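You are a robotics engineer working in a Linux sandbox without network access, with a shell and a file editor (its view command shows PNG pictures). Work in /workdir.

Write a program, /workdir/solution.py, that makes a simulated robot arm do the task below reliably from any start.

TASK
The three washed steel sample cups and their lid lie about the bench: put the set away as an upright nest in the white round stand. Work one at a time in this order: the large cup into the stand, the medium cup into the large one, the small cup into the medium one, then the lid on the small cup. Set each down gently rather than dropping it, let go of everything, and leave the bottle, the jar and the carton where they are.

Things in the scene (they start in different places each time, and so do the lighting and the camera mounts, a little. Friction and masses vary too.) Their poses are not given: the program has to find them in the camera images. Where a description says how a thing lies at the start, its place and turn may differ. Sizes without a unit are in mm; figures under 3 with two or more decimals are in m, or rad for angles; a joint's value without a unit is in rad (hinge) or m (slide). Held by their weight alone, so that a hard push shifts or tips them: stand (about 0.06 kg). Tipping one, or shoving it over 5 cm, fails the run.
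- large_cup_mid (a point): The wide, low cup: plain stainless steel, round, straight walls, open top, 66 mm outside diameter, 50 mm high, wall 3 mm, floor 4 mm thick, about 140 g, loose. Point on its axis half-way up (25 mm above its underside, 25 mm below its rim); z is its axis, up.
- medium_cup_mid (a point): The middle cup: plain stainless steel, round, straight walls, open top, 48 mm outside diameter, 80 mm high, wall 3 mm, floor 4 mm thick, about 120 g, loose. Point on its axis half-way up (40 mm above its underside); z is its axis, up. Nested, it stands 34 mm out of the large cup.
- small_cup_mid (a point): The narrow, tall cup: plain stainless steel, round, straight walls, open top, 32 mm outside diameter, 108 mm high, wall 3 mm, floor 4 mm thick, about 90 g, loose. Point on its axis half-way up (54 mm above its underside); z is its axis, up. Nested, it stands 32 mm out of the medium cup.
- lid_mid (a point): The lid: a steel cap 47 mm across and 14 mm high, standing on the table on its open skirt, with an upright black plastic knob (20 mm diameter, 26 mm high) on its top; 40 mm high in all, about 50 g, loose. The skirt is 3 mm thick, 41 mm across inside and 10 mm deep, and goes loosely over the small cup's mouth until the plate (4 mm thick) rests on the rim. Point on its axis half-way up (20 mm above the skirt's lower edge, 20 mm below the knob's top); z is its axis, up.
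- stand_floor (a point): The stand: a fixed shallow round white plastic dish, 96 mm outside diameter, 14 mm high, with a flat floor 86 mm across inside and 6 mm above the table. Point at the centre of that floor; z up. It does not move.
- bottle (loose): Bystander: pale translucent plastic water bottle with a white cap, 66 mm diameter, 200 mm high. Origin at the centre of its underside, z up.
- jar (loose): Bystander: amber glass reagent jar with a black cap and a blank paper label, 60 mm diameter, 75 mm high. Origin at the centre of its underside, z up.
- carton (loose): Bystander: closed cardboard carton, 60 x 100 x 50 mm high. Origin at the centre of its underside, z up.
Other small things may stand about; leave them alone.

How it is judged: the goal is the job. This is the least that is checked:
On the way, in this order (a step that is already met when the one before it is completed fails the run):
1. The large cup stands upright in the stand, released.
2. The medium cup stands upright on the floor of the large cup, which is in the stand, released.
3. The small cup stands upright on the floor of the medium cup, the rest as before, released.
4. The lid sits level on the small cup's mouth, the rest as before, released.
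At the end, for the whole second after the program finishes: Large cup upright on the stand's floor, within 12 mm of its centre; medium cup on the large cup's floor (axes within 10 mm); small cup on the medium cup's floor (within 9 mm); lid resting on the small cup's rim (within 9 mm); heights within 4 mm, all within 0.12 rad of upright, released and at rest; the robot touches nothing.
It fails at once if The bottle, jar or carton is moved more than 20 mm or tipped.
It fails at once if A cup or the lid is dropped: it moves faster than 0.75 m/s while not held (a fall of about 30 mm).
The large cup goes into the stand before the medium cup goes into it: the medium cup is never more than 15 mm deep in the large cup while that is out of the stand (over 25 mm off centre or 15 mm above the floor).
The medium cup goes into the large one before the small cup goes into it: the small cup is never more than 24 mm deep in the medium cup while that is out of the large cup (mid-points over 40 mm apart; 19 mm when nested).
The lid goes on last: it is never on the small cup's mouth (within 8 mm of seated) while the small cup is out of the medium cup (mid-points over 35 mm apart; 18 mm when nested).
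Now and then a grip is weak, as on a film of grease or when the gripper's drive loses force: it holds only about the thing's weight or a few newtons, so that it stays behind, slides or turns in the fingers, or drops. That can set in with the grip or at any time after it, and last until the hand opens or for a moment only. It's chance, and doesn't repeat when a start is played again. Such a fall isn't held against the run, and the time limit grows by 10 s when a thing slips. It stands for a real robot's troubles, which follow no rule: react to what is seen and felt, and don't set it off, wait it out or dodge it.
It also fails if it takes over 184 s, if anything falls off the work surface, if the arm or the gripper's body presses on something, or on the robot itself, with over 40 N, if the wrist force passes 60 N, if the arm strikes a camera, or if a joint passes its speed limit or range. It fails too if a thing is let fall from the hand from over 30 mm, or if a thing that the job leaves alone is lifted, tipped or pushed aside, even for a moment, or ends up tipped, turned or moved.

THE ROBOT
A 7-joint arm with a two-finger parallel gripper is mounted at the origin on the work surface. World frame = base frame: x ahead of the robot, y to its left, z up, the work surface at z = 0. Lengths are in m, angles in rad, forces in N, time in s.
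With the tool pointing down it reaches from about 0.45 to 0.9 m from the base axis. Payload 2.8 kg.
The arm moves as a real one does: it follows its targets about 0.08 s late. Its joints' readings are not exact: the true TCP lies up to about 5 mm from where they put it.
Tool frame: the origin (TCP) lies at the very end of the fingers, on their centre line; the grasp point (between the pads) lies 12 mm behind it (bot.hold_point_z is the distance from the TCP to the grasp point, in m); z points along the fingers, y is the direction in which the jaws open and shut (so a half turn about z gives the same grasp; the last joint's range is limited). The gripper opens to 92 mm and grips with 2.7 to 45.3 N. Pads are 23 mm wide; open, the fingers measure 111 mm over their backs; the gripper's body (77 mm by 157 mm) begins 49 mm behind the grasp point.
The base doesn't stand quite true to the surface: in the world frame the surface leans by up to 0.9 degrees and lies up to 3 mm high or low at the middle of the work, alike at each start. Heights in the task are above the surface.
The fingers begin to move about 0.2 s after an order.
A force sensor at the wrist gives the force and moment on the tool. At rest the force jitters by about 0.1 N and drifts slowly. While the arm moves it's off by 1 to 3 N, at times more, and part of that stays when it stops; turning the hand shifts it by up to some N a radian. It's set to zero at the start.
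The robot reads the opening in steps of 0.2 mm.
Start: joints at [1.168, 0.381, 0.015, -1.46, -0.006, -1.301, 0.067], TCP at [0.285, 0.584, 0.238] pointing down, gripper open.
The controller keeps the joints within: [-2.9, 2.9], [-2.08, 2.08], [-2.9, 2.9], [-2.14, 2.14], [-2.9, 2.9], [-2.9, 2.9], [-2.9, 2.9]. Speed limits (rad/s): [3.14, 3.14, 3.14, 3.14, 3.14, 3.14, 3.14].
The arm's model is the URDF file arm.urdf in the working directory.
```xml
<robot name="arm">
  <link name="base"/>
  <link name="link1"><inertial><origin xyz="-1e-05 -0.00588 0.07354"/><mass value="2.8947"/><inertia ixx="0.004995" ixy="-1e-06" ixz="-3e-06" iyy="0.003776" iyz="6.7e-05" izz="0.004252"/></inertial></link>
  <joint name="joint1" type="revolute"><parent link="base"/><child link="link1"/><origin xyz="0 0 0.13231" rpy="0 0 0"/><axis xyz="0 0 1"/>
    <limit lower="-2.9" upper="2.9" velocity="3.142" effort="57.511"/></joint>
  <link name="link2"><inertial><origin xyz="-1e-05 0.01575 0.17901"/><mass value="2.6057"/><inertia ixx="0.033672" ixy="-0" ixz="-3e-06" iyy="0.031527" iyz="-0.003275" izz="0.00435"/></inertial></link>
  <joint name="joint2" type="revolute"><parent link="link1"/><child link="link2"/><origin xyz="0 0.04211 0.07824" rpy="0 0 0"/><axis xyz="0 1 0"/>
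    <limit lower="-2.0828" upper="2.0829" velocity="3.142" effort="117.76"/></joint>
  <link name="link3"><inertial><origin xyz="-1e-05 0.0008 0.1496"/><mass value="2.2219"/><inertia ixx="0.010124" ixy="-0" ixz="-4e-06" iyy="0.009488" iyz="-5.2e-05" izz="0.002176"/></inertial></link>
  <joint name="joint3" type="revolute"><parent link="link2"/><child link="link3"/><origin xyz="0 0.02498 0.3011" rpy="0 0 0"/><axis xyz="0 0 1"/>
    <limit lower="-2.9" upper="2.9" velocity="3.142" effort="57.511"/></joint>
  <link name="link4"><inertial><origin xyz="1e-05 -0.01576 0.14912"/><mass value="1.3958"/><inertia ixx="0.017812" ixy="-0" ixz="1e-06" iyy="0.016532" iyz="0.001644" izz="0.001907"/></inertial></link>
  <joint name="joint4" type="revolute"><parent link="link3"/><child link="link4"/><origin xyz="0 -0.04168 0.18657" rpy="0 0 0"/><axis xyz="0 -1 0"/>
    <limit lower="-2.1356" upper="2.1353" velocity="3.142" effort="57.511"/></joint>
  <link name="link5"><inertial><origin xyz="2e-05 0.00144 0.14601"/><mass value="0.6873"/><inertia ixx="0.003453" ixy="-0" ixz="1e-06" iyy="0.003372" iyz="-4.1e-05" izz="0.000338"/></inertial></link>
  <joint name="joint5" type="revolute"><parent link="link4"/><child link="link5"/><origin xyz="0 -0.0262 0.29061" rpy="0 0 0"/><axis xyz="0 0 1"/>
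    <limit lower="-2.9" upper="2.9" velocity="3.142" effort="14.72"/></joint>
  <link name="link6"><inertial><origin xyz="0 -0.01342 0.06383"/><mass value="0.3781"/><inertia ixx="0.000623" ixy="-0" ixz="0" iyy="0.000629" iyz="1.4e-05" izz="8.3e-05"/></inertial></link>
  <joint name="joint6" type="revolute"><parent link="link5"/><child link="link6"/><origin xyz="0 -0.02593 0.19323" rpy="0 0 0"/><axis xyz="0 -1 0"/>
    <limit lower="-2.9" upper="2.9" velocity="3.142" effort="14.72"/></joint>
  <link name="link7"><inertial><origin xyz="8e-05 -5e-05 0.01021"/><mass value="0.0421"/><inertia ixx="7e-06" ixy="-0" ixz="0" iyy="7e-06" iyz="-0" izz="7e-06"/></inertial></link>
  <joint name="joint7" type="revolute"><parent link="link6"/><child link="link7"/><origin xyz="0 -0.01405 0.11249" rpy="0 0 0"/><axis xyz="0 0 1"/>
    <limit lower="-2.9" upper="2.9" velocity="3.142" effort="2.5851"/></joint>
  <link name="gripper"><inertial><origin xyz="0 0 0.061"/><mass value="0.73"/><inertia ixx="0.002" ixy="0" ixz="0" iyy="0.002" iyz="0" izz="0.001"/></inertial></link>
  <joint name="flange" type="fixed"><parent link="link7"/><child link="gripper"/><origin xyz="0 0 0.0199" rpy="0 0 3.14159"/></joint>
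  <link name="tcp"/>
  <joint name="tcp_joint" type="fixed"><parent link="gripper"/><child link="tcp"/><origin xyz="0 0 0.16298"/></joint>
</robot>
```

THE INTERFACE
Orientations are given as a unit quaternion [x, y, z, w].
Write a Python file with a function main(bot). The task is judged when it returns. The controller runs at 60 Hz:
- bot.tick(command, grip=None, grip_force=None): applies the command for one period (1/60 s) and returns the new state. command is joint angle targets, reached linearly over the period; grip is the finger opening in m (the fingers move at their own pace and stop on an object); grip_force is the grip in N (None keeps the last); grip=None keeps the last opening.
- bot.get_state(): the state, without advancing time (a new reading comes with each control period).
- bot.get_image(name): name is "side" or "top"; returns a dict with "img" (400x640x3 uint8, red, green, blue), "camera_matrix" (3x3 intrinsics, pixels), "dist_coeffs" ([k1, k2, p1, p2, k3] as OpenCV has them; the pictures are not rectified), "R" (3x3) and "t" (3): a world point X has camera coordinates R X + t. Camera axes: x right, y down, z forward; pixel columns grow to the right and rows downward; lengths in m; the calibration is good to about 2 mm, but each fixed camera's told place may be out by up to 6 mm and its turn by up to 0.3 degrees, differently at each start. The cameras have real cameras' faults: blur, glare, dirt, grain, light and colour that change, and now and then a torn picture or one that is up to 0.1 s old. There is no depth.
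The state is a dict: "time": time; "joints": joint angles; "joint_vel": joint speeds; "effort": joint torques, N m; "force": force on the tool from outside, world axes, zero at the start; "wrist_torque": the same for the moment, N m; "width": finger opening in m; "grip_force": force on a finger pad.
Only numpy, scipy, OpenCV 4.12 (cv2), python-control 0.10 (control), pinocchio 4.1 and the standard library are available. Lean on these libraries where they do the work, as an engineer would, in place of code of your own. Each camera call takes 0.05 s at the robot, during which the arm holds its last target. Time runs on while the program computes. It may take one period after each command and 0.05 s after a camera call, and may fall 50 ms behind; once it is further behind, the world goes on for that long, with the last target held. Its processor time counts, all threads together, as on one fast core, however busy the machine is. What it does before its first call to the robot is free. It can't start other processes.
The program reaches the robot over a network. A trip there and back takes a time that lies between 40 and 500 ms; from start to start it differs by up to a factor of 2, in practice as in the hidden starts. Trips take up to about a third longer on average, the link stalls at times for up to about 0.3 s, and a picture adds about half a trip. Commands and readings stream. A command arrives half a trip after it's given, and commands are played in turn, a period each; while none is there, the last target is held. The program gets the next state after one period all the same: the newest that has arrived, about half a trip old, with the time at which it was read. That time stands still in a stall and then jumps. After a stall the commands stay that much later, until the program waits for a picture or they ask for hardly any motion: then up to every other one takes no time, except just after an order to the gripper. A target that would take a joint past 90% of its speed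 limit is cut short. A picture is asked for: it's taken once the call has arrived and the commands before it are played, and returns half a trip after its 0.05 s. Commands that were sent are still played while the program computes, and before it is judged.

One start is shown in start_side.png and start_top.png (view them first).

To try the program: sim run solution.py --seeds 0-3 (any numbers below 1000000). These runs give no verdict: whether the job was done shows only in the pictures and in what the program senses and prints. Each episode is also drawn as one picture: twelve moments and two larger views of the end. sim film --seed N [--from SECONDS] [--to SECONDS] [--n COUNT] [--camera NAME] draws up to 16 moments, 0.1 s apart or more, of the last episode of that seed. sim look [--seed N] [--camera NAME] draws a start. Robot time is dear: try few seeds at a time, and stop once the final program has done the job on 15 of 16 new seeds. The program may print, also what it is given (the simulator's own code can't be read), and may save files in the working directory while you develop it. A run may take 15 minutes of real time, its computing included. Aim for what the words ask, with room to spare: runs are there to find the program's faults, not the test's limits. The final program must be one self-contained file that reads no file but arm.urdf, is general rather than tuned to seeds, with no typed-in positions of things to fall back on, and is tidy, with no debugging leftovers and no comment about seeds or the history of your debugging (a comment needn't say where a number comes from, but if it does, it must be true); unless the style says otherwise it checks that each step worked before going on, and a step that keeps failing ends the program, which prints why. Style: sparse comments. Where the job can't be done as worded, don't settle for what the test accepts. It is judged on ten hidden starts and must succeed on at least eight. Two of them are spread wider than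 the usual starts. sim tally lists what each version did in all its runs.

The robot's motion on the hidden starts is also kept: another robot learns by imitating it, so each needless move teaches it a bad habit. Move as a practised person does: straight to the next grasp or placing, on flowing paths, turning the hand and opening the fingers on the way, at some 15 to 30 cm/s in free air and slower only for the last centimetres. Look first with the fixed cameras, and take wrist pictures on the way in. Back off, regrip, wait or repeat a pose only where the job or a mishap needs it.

View /workdir/start_side.png

View /workdir/start_top.png

```bash
cd /workdir; ls -la; sim --help; sim run --help; sim look --help; sim film --help; nproc; python -V
```

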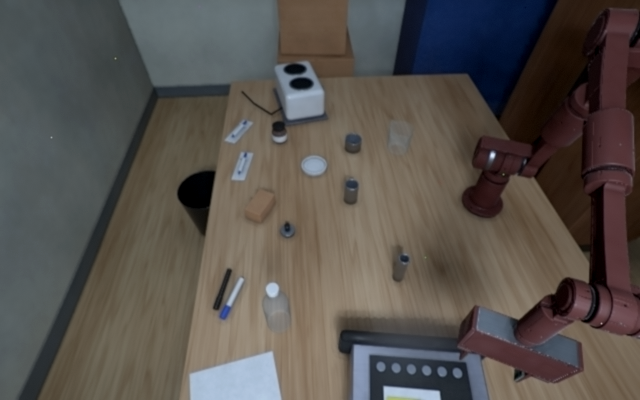

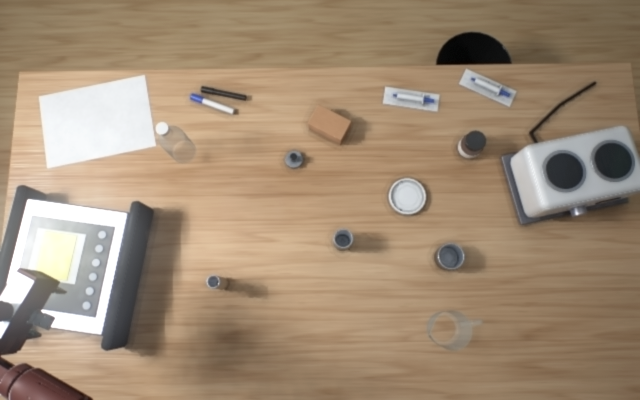

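```text
total 520
drwxr-xr-x  3 agent agent   4096 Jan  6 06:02 .
drwxr-xr-x 23 root  root    4096 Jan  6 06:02 ..
-rw-r--r--  1 agent agent   3458 Jan  1  1970 arm.urdf
drwxr-xr-x  2 agent agent   4096 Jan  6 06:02 pics
-rw-r--r--  1 agent agent 268268 Jan  1  1970 start_side.png
-rw-r--r--  1 agent agent 244034 Jan  1  1970 start_top.png
usage: sim [-h] {run,look,film,tally} ...

positional arguments:
  {run,look,film,tally}

options:
  -h, --help            show this help message and exit
usage: sim run [-h] [--seeds SEEDS] [--film] program

positional arguments:
  program

options:
  -h, --help     show this help message and exit
  --seeds SEEDS
  --film
usage: sim look [-h] [--seed SEED] [--camera CAMERA]

options:
  -h, --help       show this help message and exit
  --seed SEED
  --camera CAMERA
usage: sim film [-h] [--seed SEED] [--from START] [--to STOP] [--n N]
                [--camera CAMERA]

options:
  -h, --help       show this help message and exit
  --seed SEED
  --from START
  --to STOP
  --n N
  --camera CAMERA
4
Python 3.13.15
```

```bash
cd /workdir; ls pics; for s in 1 2 3; do sim look --seed $s; done; ls -la pics; sim tally; python -c "import cv2,scipy,pinocchio;print(cv2.__version__)"; python -c "import matplotlib"
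```

```text
picture: /workdir/pics/look_1.png
picture: /workdir/pics/look_2.png
picture: /workdir/pics/look_3.png
total 824
drwxr-xr-x 2 agent agent   4096 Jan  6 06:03 .
drwxr-xr-x 3 agent agent   4096 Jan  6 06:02 ..
-rw-r--r-- 1 agent agent 278069 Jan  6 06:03 look_1.png
-rw-r--r-- 1 agent agent 276713 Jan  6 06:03 look_2.png
-rw-r--r-- 1 agent agent 276115 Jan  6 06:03 look_3.png
no runs yet
4.12.0
```

View /workdir/pics/look_1.png

View /workdir/pics/look_2.png

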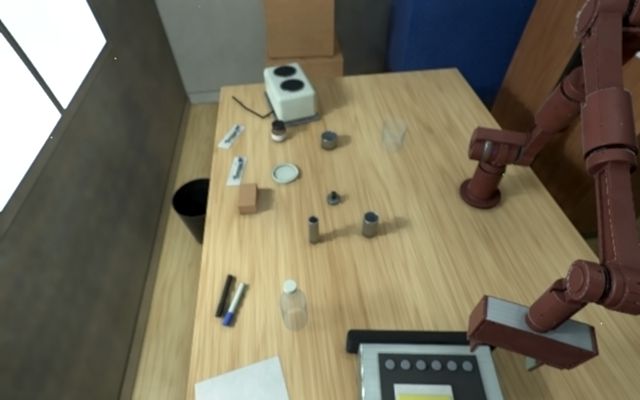

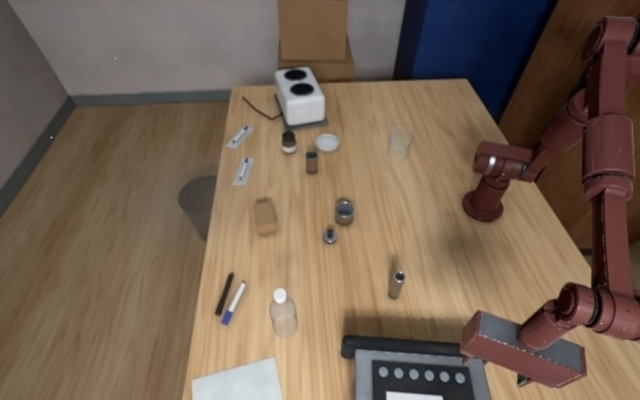

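```bash
cd /workdir; mkdir -p dev/looks; for s in $(seq 0 23); do for c in top side; do p=$(sim look --seed $s --camera $c | awk '{print $2}'); cp $p dev/looks/${s}_$c.png; done; done; ls pics | head -5
cat > dev/cap.py <<'E'
import numpy as np, pickle, time
def main(bot):
    s=bot.get_state(); print(s, bot.hold_point_z, [a for a in dir(bot) if not a.startswith('_')])
    out=[]
    for i in range(3):
        for n in ('top','side'):
            d=bot.get_image(n); out.append((n,d)); print(bot.get_state()['time'])
    print({k:v for k,v in out[0][1].items() if k!='img'});print({k:v for k,v in out[1][1].items() if k!='img'})
    pickle.dump(out,open('/workdir/dev/cap_%d.pkl'%int(abs(out[0][1]['t'][0])*1e6),'wb'))
E
sim run dev/cap.py --seeds 0; ls dev
python - <<'E'
import cv2,numpy as np
for c in ('top','side'):
  for k in (0,1):
    ims=[cv2.imread(f'/workdir/dev/looks/{s}_{c}.png') for s in range(12*k,12*k+12)]
    cv2.imwrite(f'/workdir/dev/m_{c}{k}.png',np.vstack([np.hstack(ims[i*3:i*3+3]) for i in range(4)]))
E
```

```text
look_1.png
look_10.png
look_11.png
look_12.png
look_13.png
seed 0: ran (2.32 s)
  peaks (forces smoothed over 0.04 s; joint_speed as a share of its limit): {'wrist_N': 0.2, 'joint_speed': 0.0}
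  printed:
    {'time': 0.0, 'joints': array([ 1.16654429,  0.38372818,  0.01761793, -1.46264789, -0.00309949,
           -1.29829561,  0.06775441]), 'joint_vel': array([ 6.73304579e-05, -1.07512967e-03,  4.26666453e-04,  1.27950187e-03,
            7.58832613e-04,  1.13261937e-03,  3.29748466e-04]), 'effort': array([  0.24910576, -21.15145985,  -0.9017292 ,   9.80126393,
            -0.52106611,  -0.0232632 ,   0.0277278 ]), 'force': array([0., 0., 0.]), 'wrist_torque': array([-0.0027591 , -0.00178469, -0.00415013]), 'grip_force': 0.0, 'width': 0.091635} 0.0115 ['PlanningError', 'get_image', 'get_state', 'hold_point_z', 'tick']
    0.125
    0.2667
    0.45
    0.6083
    0.8083
    0.9667
    {'camera_matrix': array([[536.05,   0.  , 319.5 ],
           [  0.  , 536.05, 199.5 ],
           [  0.  ,   0.  ,   1.  ]]), 'dist_coeffs': array([0., 0., 0., 0., 0.]), 'R': array([[-0.0227148 , -0.9997384 , -0.00267926],
           [-0.97384706,  0.02273237, -0.22606448],
           [ 0.22606625, -0.00252582, -0.97410865]]), 't': array([9.70201983e-04, 5.64905166e-01, 1.26383361e+00])}
    {'camera_matrix': array([[354.76666667,   0.        , 319.5       ],
           [  0.        , 354.76666667, 199.5       ],
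           [  0.        ,   0.        ,   1.        ]]), 'dist_coeffs': array([-0.05,  0.06,  0.  ,  0.  ,  0.  ]), 'R': array([[-9.96297040e-01,  8.59761466e-02, -5.56868565e-04],
           [ 6.50683988e-02,  7.49751538e-01, -6.58512516e-01],
           [-5.61988556e-02, -6.56110305e-01, -7.52569569e-01]]), 't': array([0.56469531, 0.01176563, 1.2119497 ])}
1 run
cap.py
cap_970.pkl
looks
```

View /workdir/dev/m_top0.png

View /workdir/dev/m_top1.png

View /workdir/dev/m_side0.png

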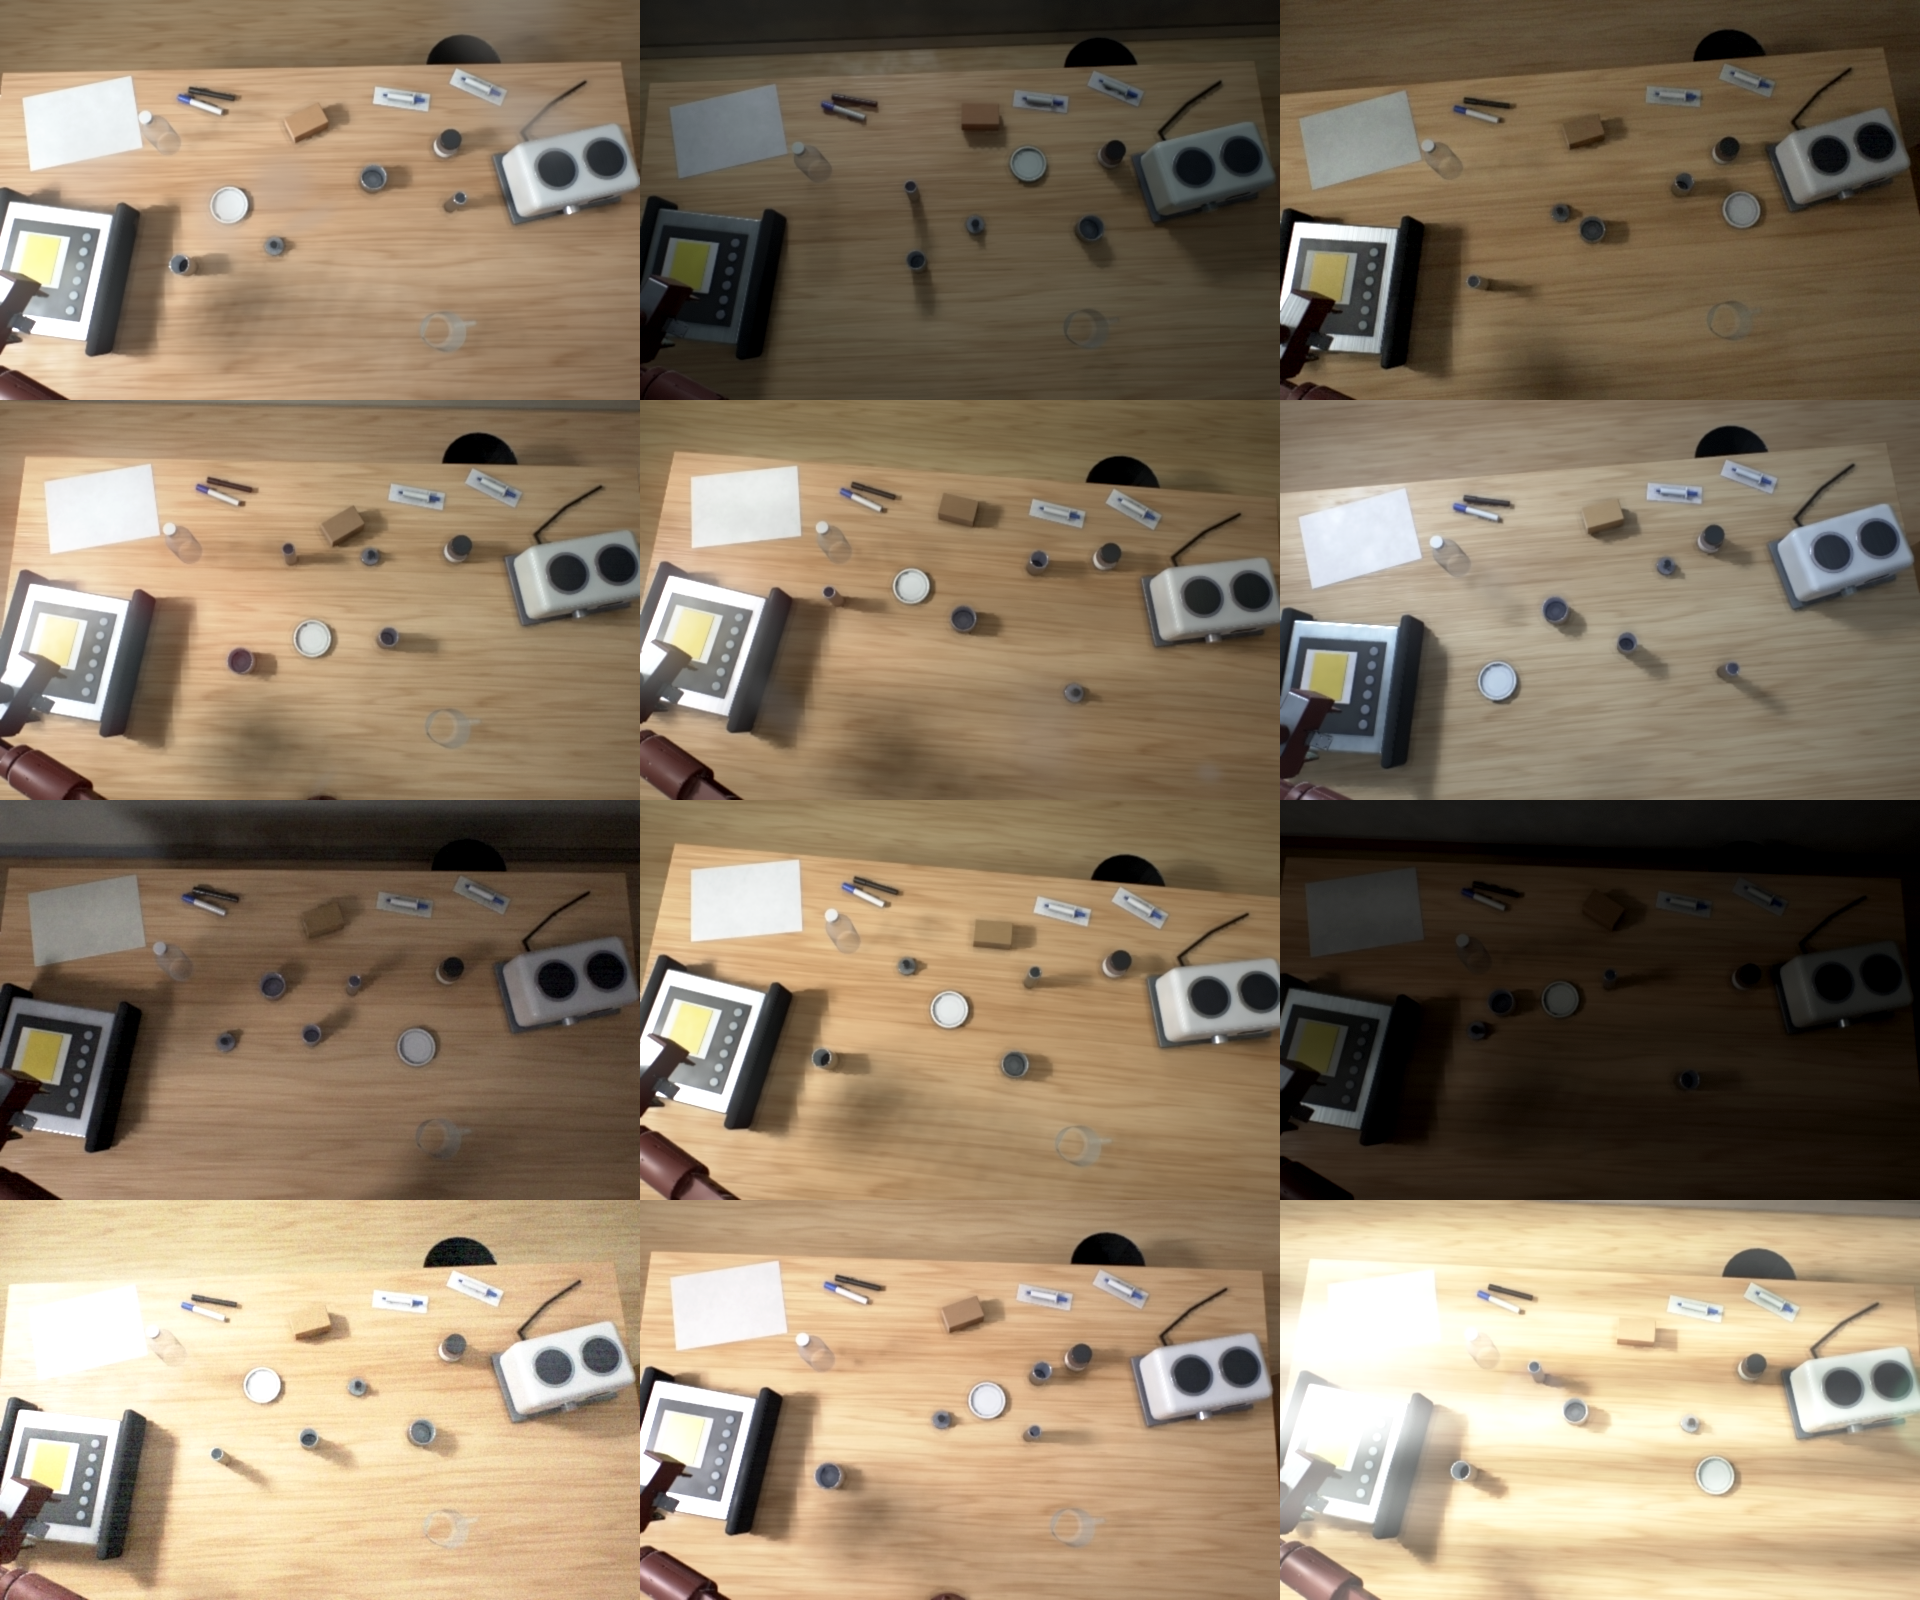

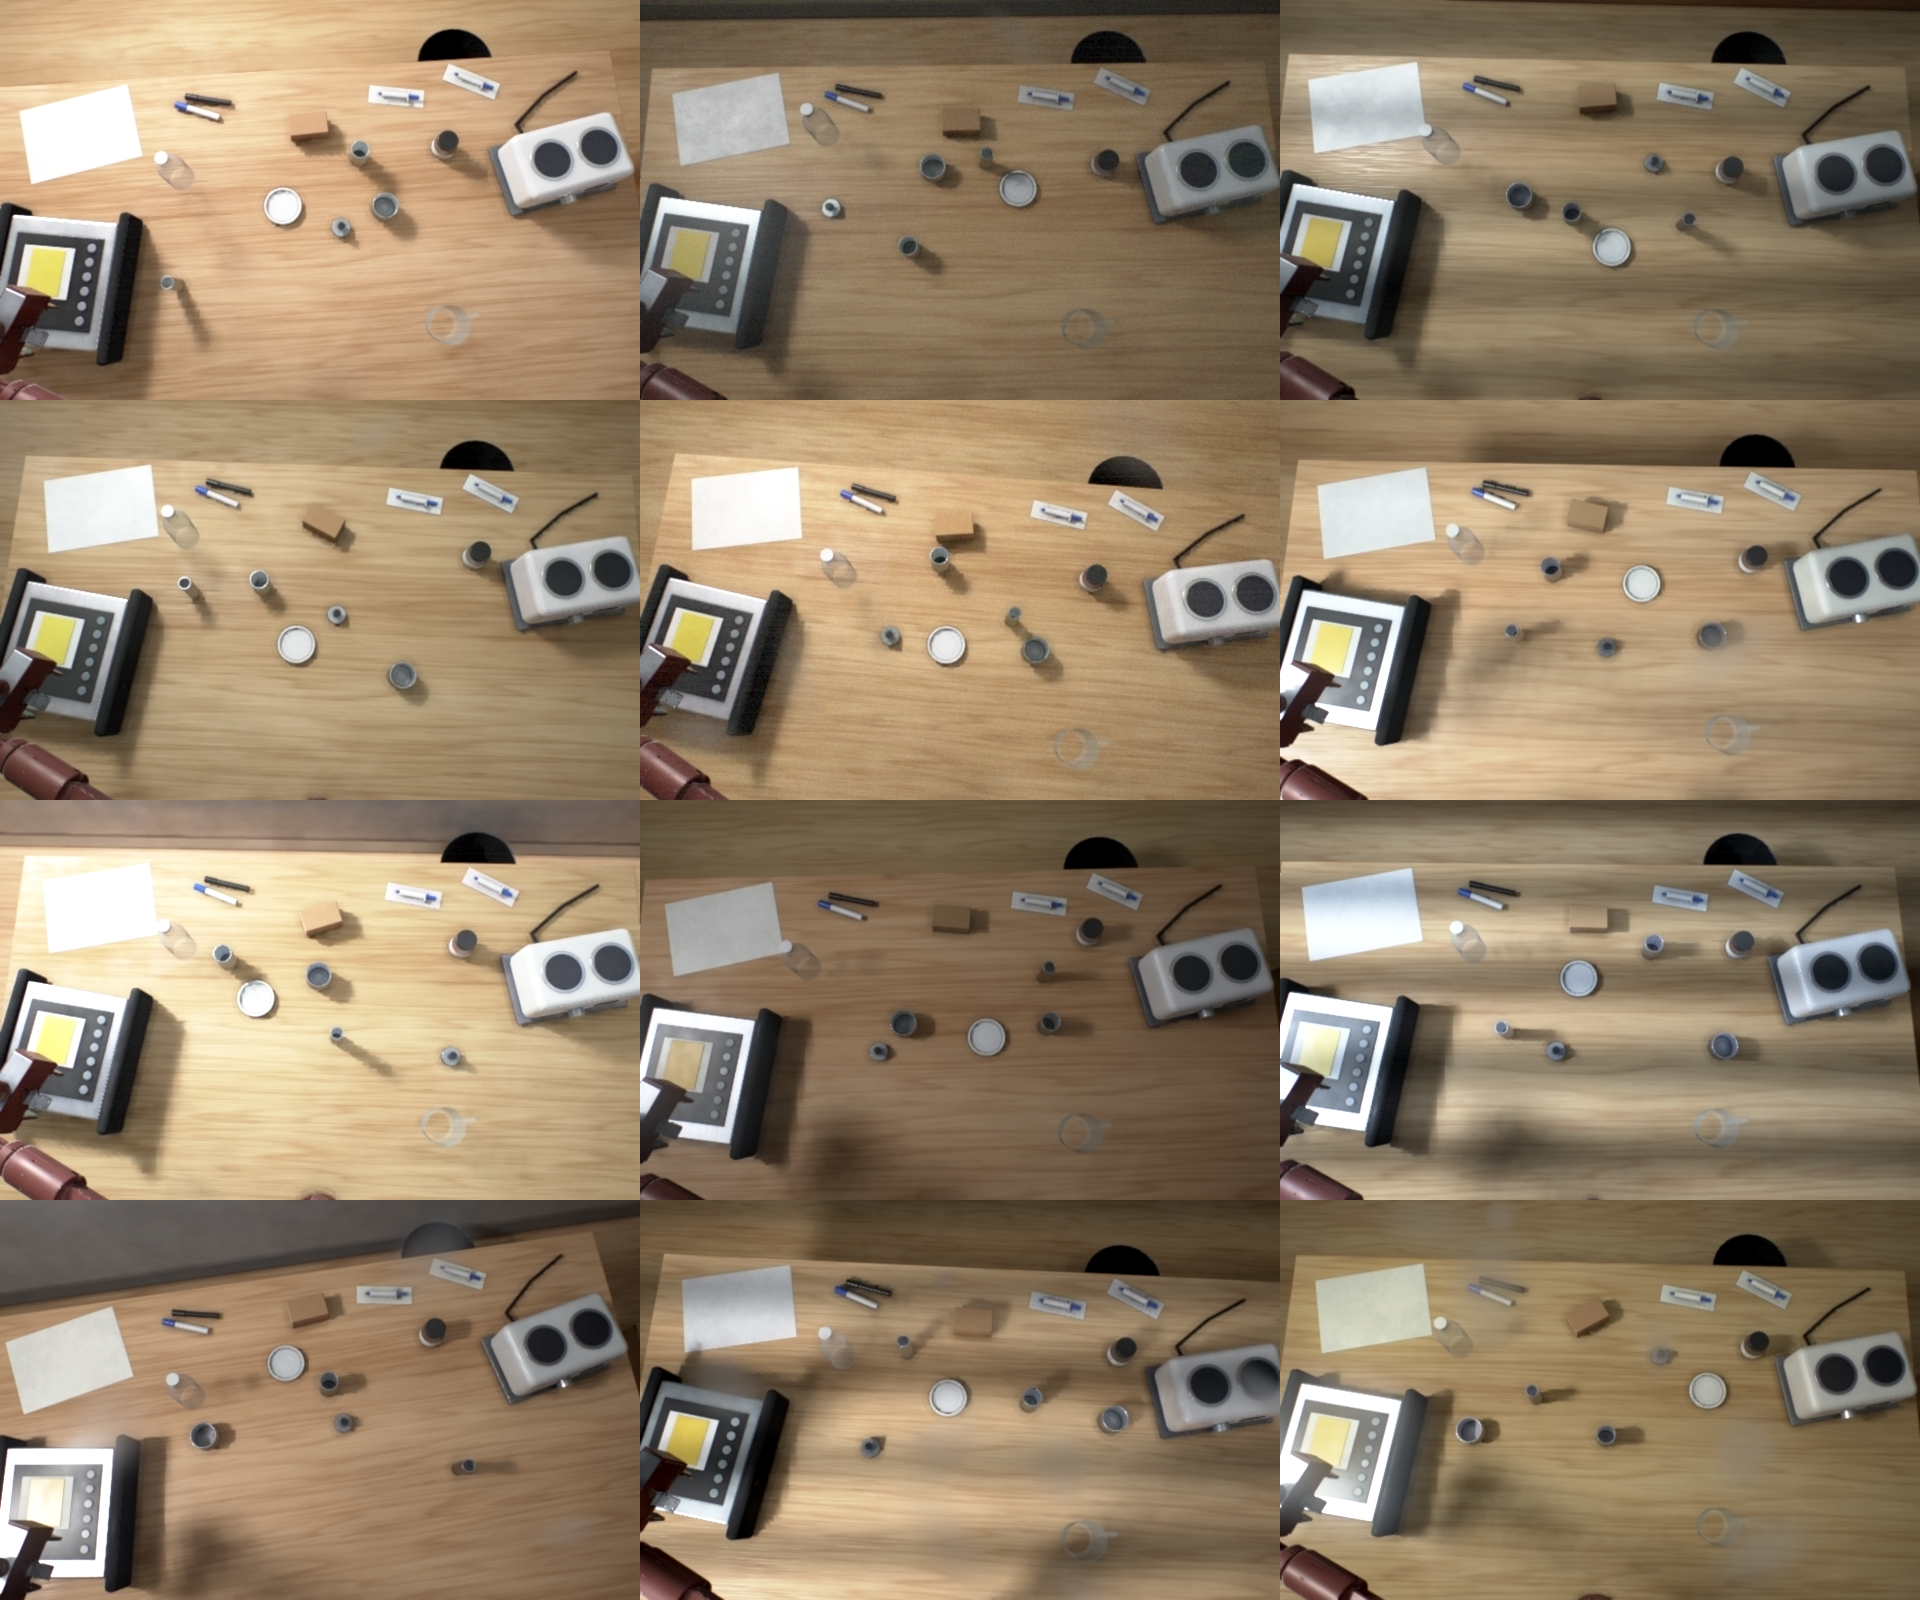

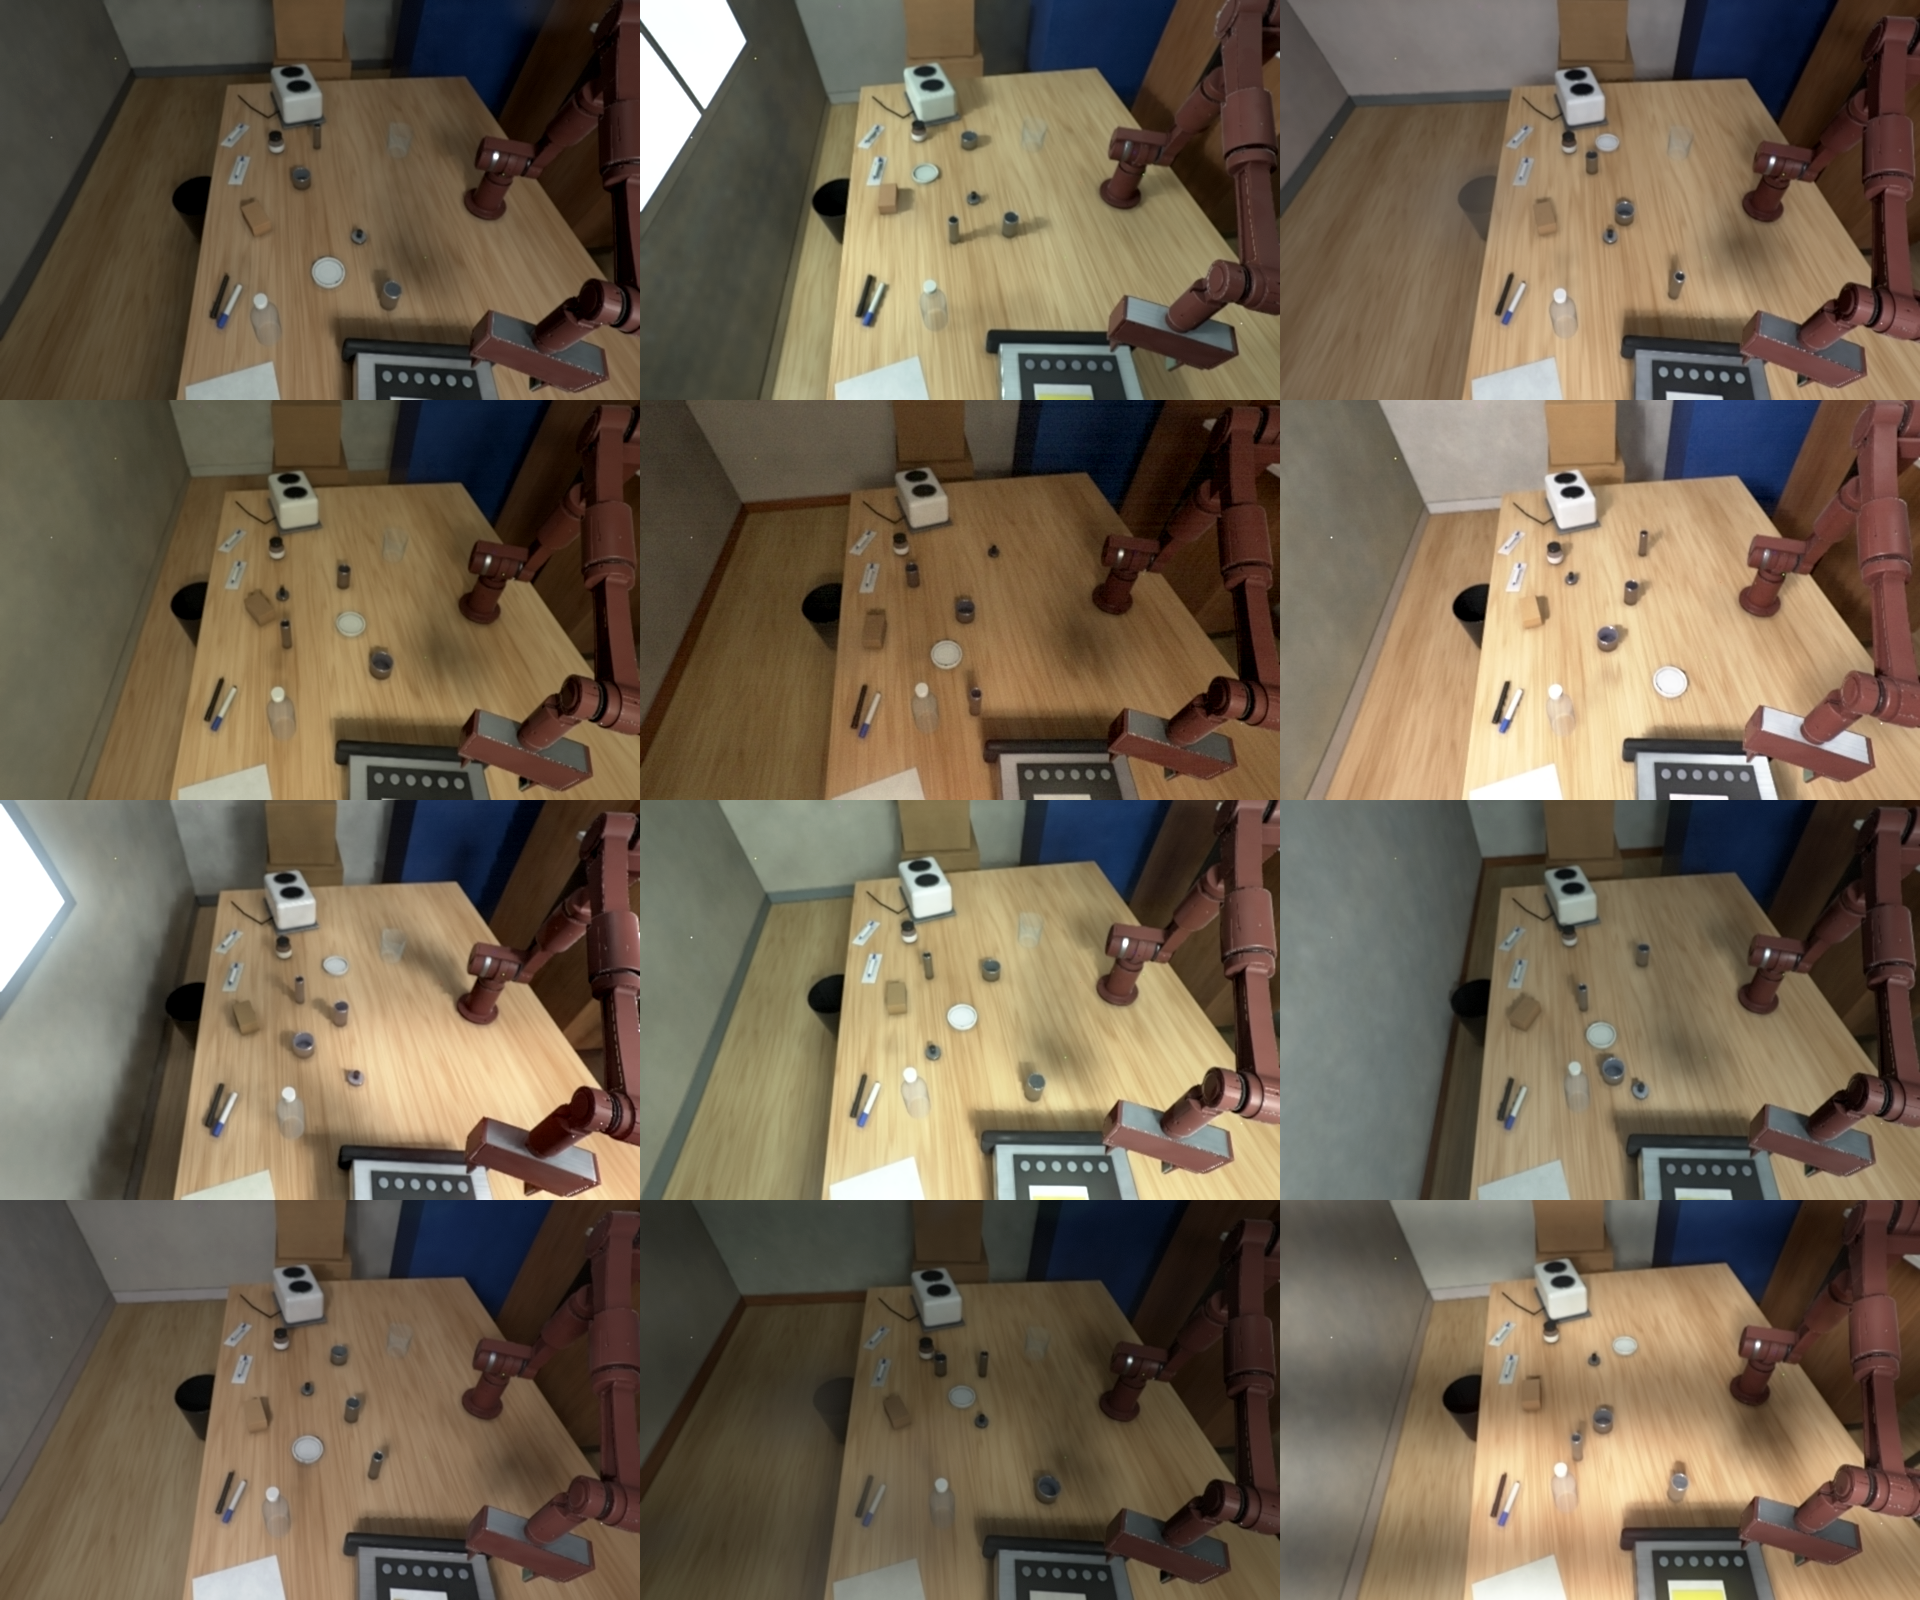

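```bash
cd /workdir; mkdir -p dev/data; mv dev/cap_970.pkl dev/data/s0.pkl
cat > dev/cap.py <<'E'
import pickle
def main(bot):
    out=[]
    for i in range(2):
        for n in ('top','side'):
            out.append((n,bot.get_image(n)))
    pickle.dump(out,open('/workdir/dev/last.pkl','wb'))
E
for s in 1 2 4 8 10 11 13 16 17 18 22 23; do sim run dev/cap.py --seeds $s | head -1; mv dev/last.pkl dev/data/s$s.pkl; done
cat > dev/zoom.py <<'E'
import pickle,cv2,numpy as np
rows=[]
for s in (0,8,11,23):
    d=pickle.load(open(f'/workdir/dev/data/s{s}.pkl','rb'))
    t=d[0][1]['img'][130:310,150:490]; sd=d[1][1]['img'][120:330,250:430]
    print(s,[ (n,(-x['R'].T@x['t']).round(3), x['img'].mean().round(1)) for n,x in d])
    g=lambda im:np.clip(im*(150/im.mean()),0,255).astype(np.uint8)[...,::-1]
    rows.append(np.hstack([cv2.resize(g(t),None,fx=3.5,fy=3.5,interpolation=cv2.INTER_CUBIC),cv2.resize(g(sd),None,fx=3,fy=3,interpolation=cv2.INTER_CUBIC)]))
cv2.imwrite('/workdir/dev/z0.png',np.vstack(rows[:2]));cv2.imwrite('/workdir/dev/z1.png',np.vstack(rows[2:]))
E
python dev/zoom.py
```

View /workdir/dev/z0.png

View /workdir/dev/z1.png

```text
seed 1: ran (2.07 s)
seed 2: ran (2.14 s)
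seed 4: ran (2.02 s)
seed 8: ran (2.19 s)
seed 10: ran (2.06 s)
seed 11: ran (2.05 s)
seed 13: ran (2.13 s)
seed 16: ran (2.07 s)
seed 17: ran (1.92 s)
seed 18: ran (1.99 s)
seed 22: ran (2.18 s)
seed 23: ran (2.01 s)
0 [('top', array([ 0.264, -0.009,  1.359]), np.float64(144.3)), ('side', array([0.63 , 0.738, 0.92 ]), np.float64(101.1)), ('top', array([ 0.264, -0.009,  1.359]), np.float64(143.1)), ('side', array([0.63 , 0.738, 0.92 ]), np.float64(101.1)), ('top', array([ 0.264, -0.009,  1.359]), np.float64(146.9)), ('side', array([0.63 , 0.738, 0.92 ]), np.float64(89.9))]
8 [('top', array([0.277, 0.01 , 1.377]), np.float64(22.9)), ('side', array([0.643, 0.74 , 0.96 ]), np.float64(114.3)), ('top', array([0.277, 0.01 , 1.377]), np.float64(21.3)), ('side', array([0.643, 0.74 , 0.96 ]), np.float64(114.2))]
11 [('top', array([ 0.253, -0.006,  1.39 ]), np.float64(205.2)), ('side', array([0.636, 0.736, 0.963]), np.float64(113.4)), ('top', array([ 0.253, -0.006,  1.39 ]), np.float64(205.2)), ('side', array([0.636, 0.736, 0.963]), np.float64(114.0))]
23 [('top', array([0.269, 0.005, 1.392]), np.float64(114.6)), ('side', array([0.614, 0.734, 0.949]), np.float64(120.3)), ('top', array([0.269, 0.005, 1.392]), np.float64(114.2)), ('side', array([0.614, 0.734, 0.949]), np.float64(98.7))]
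```

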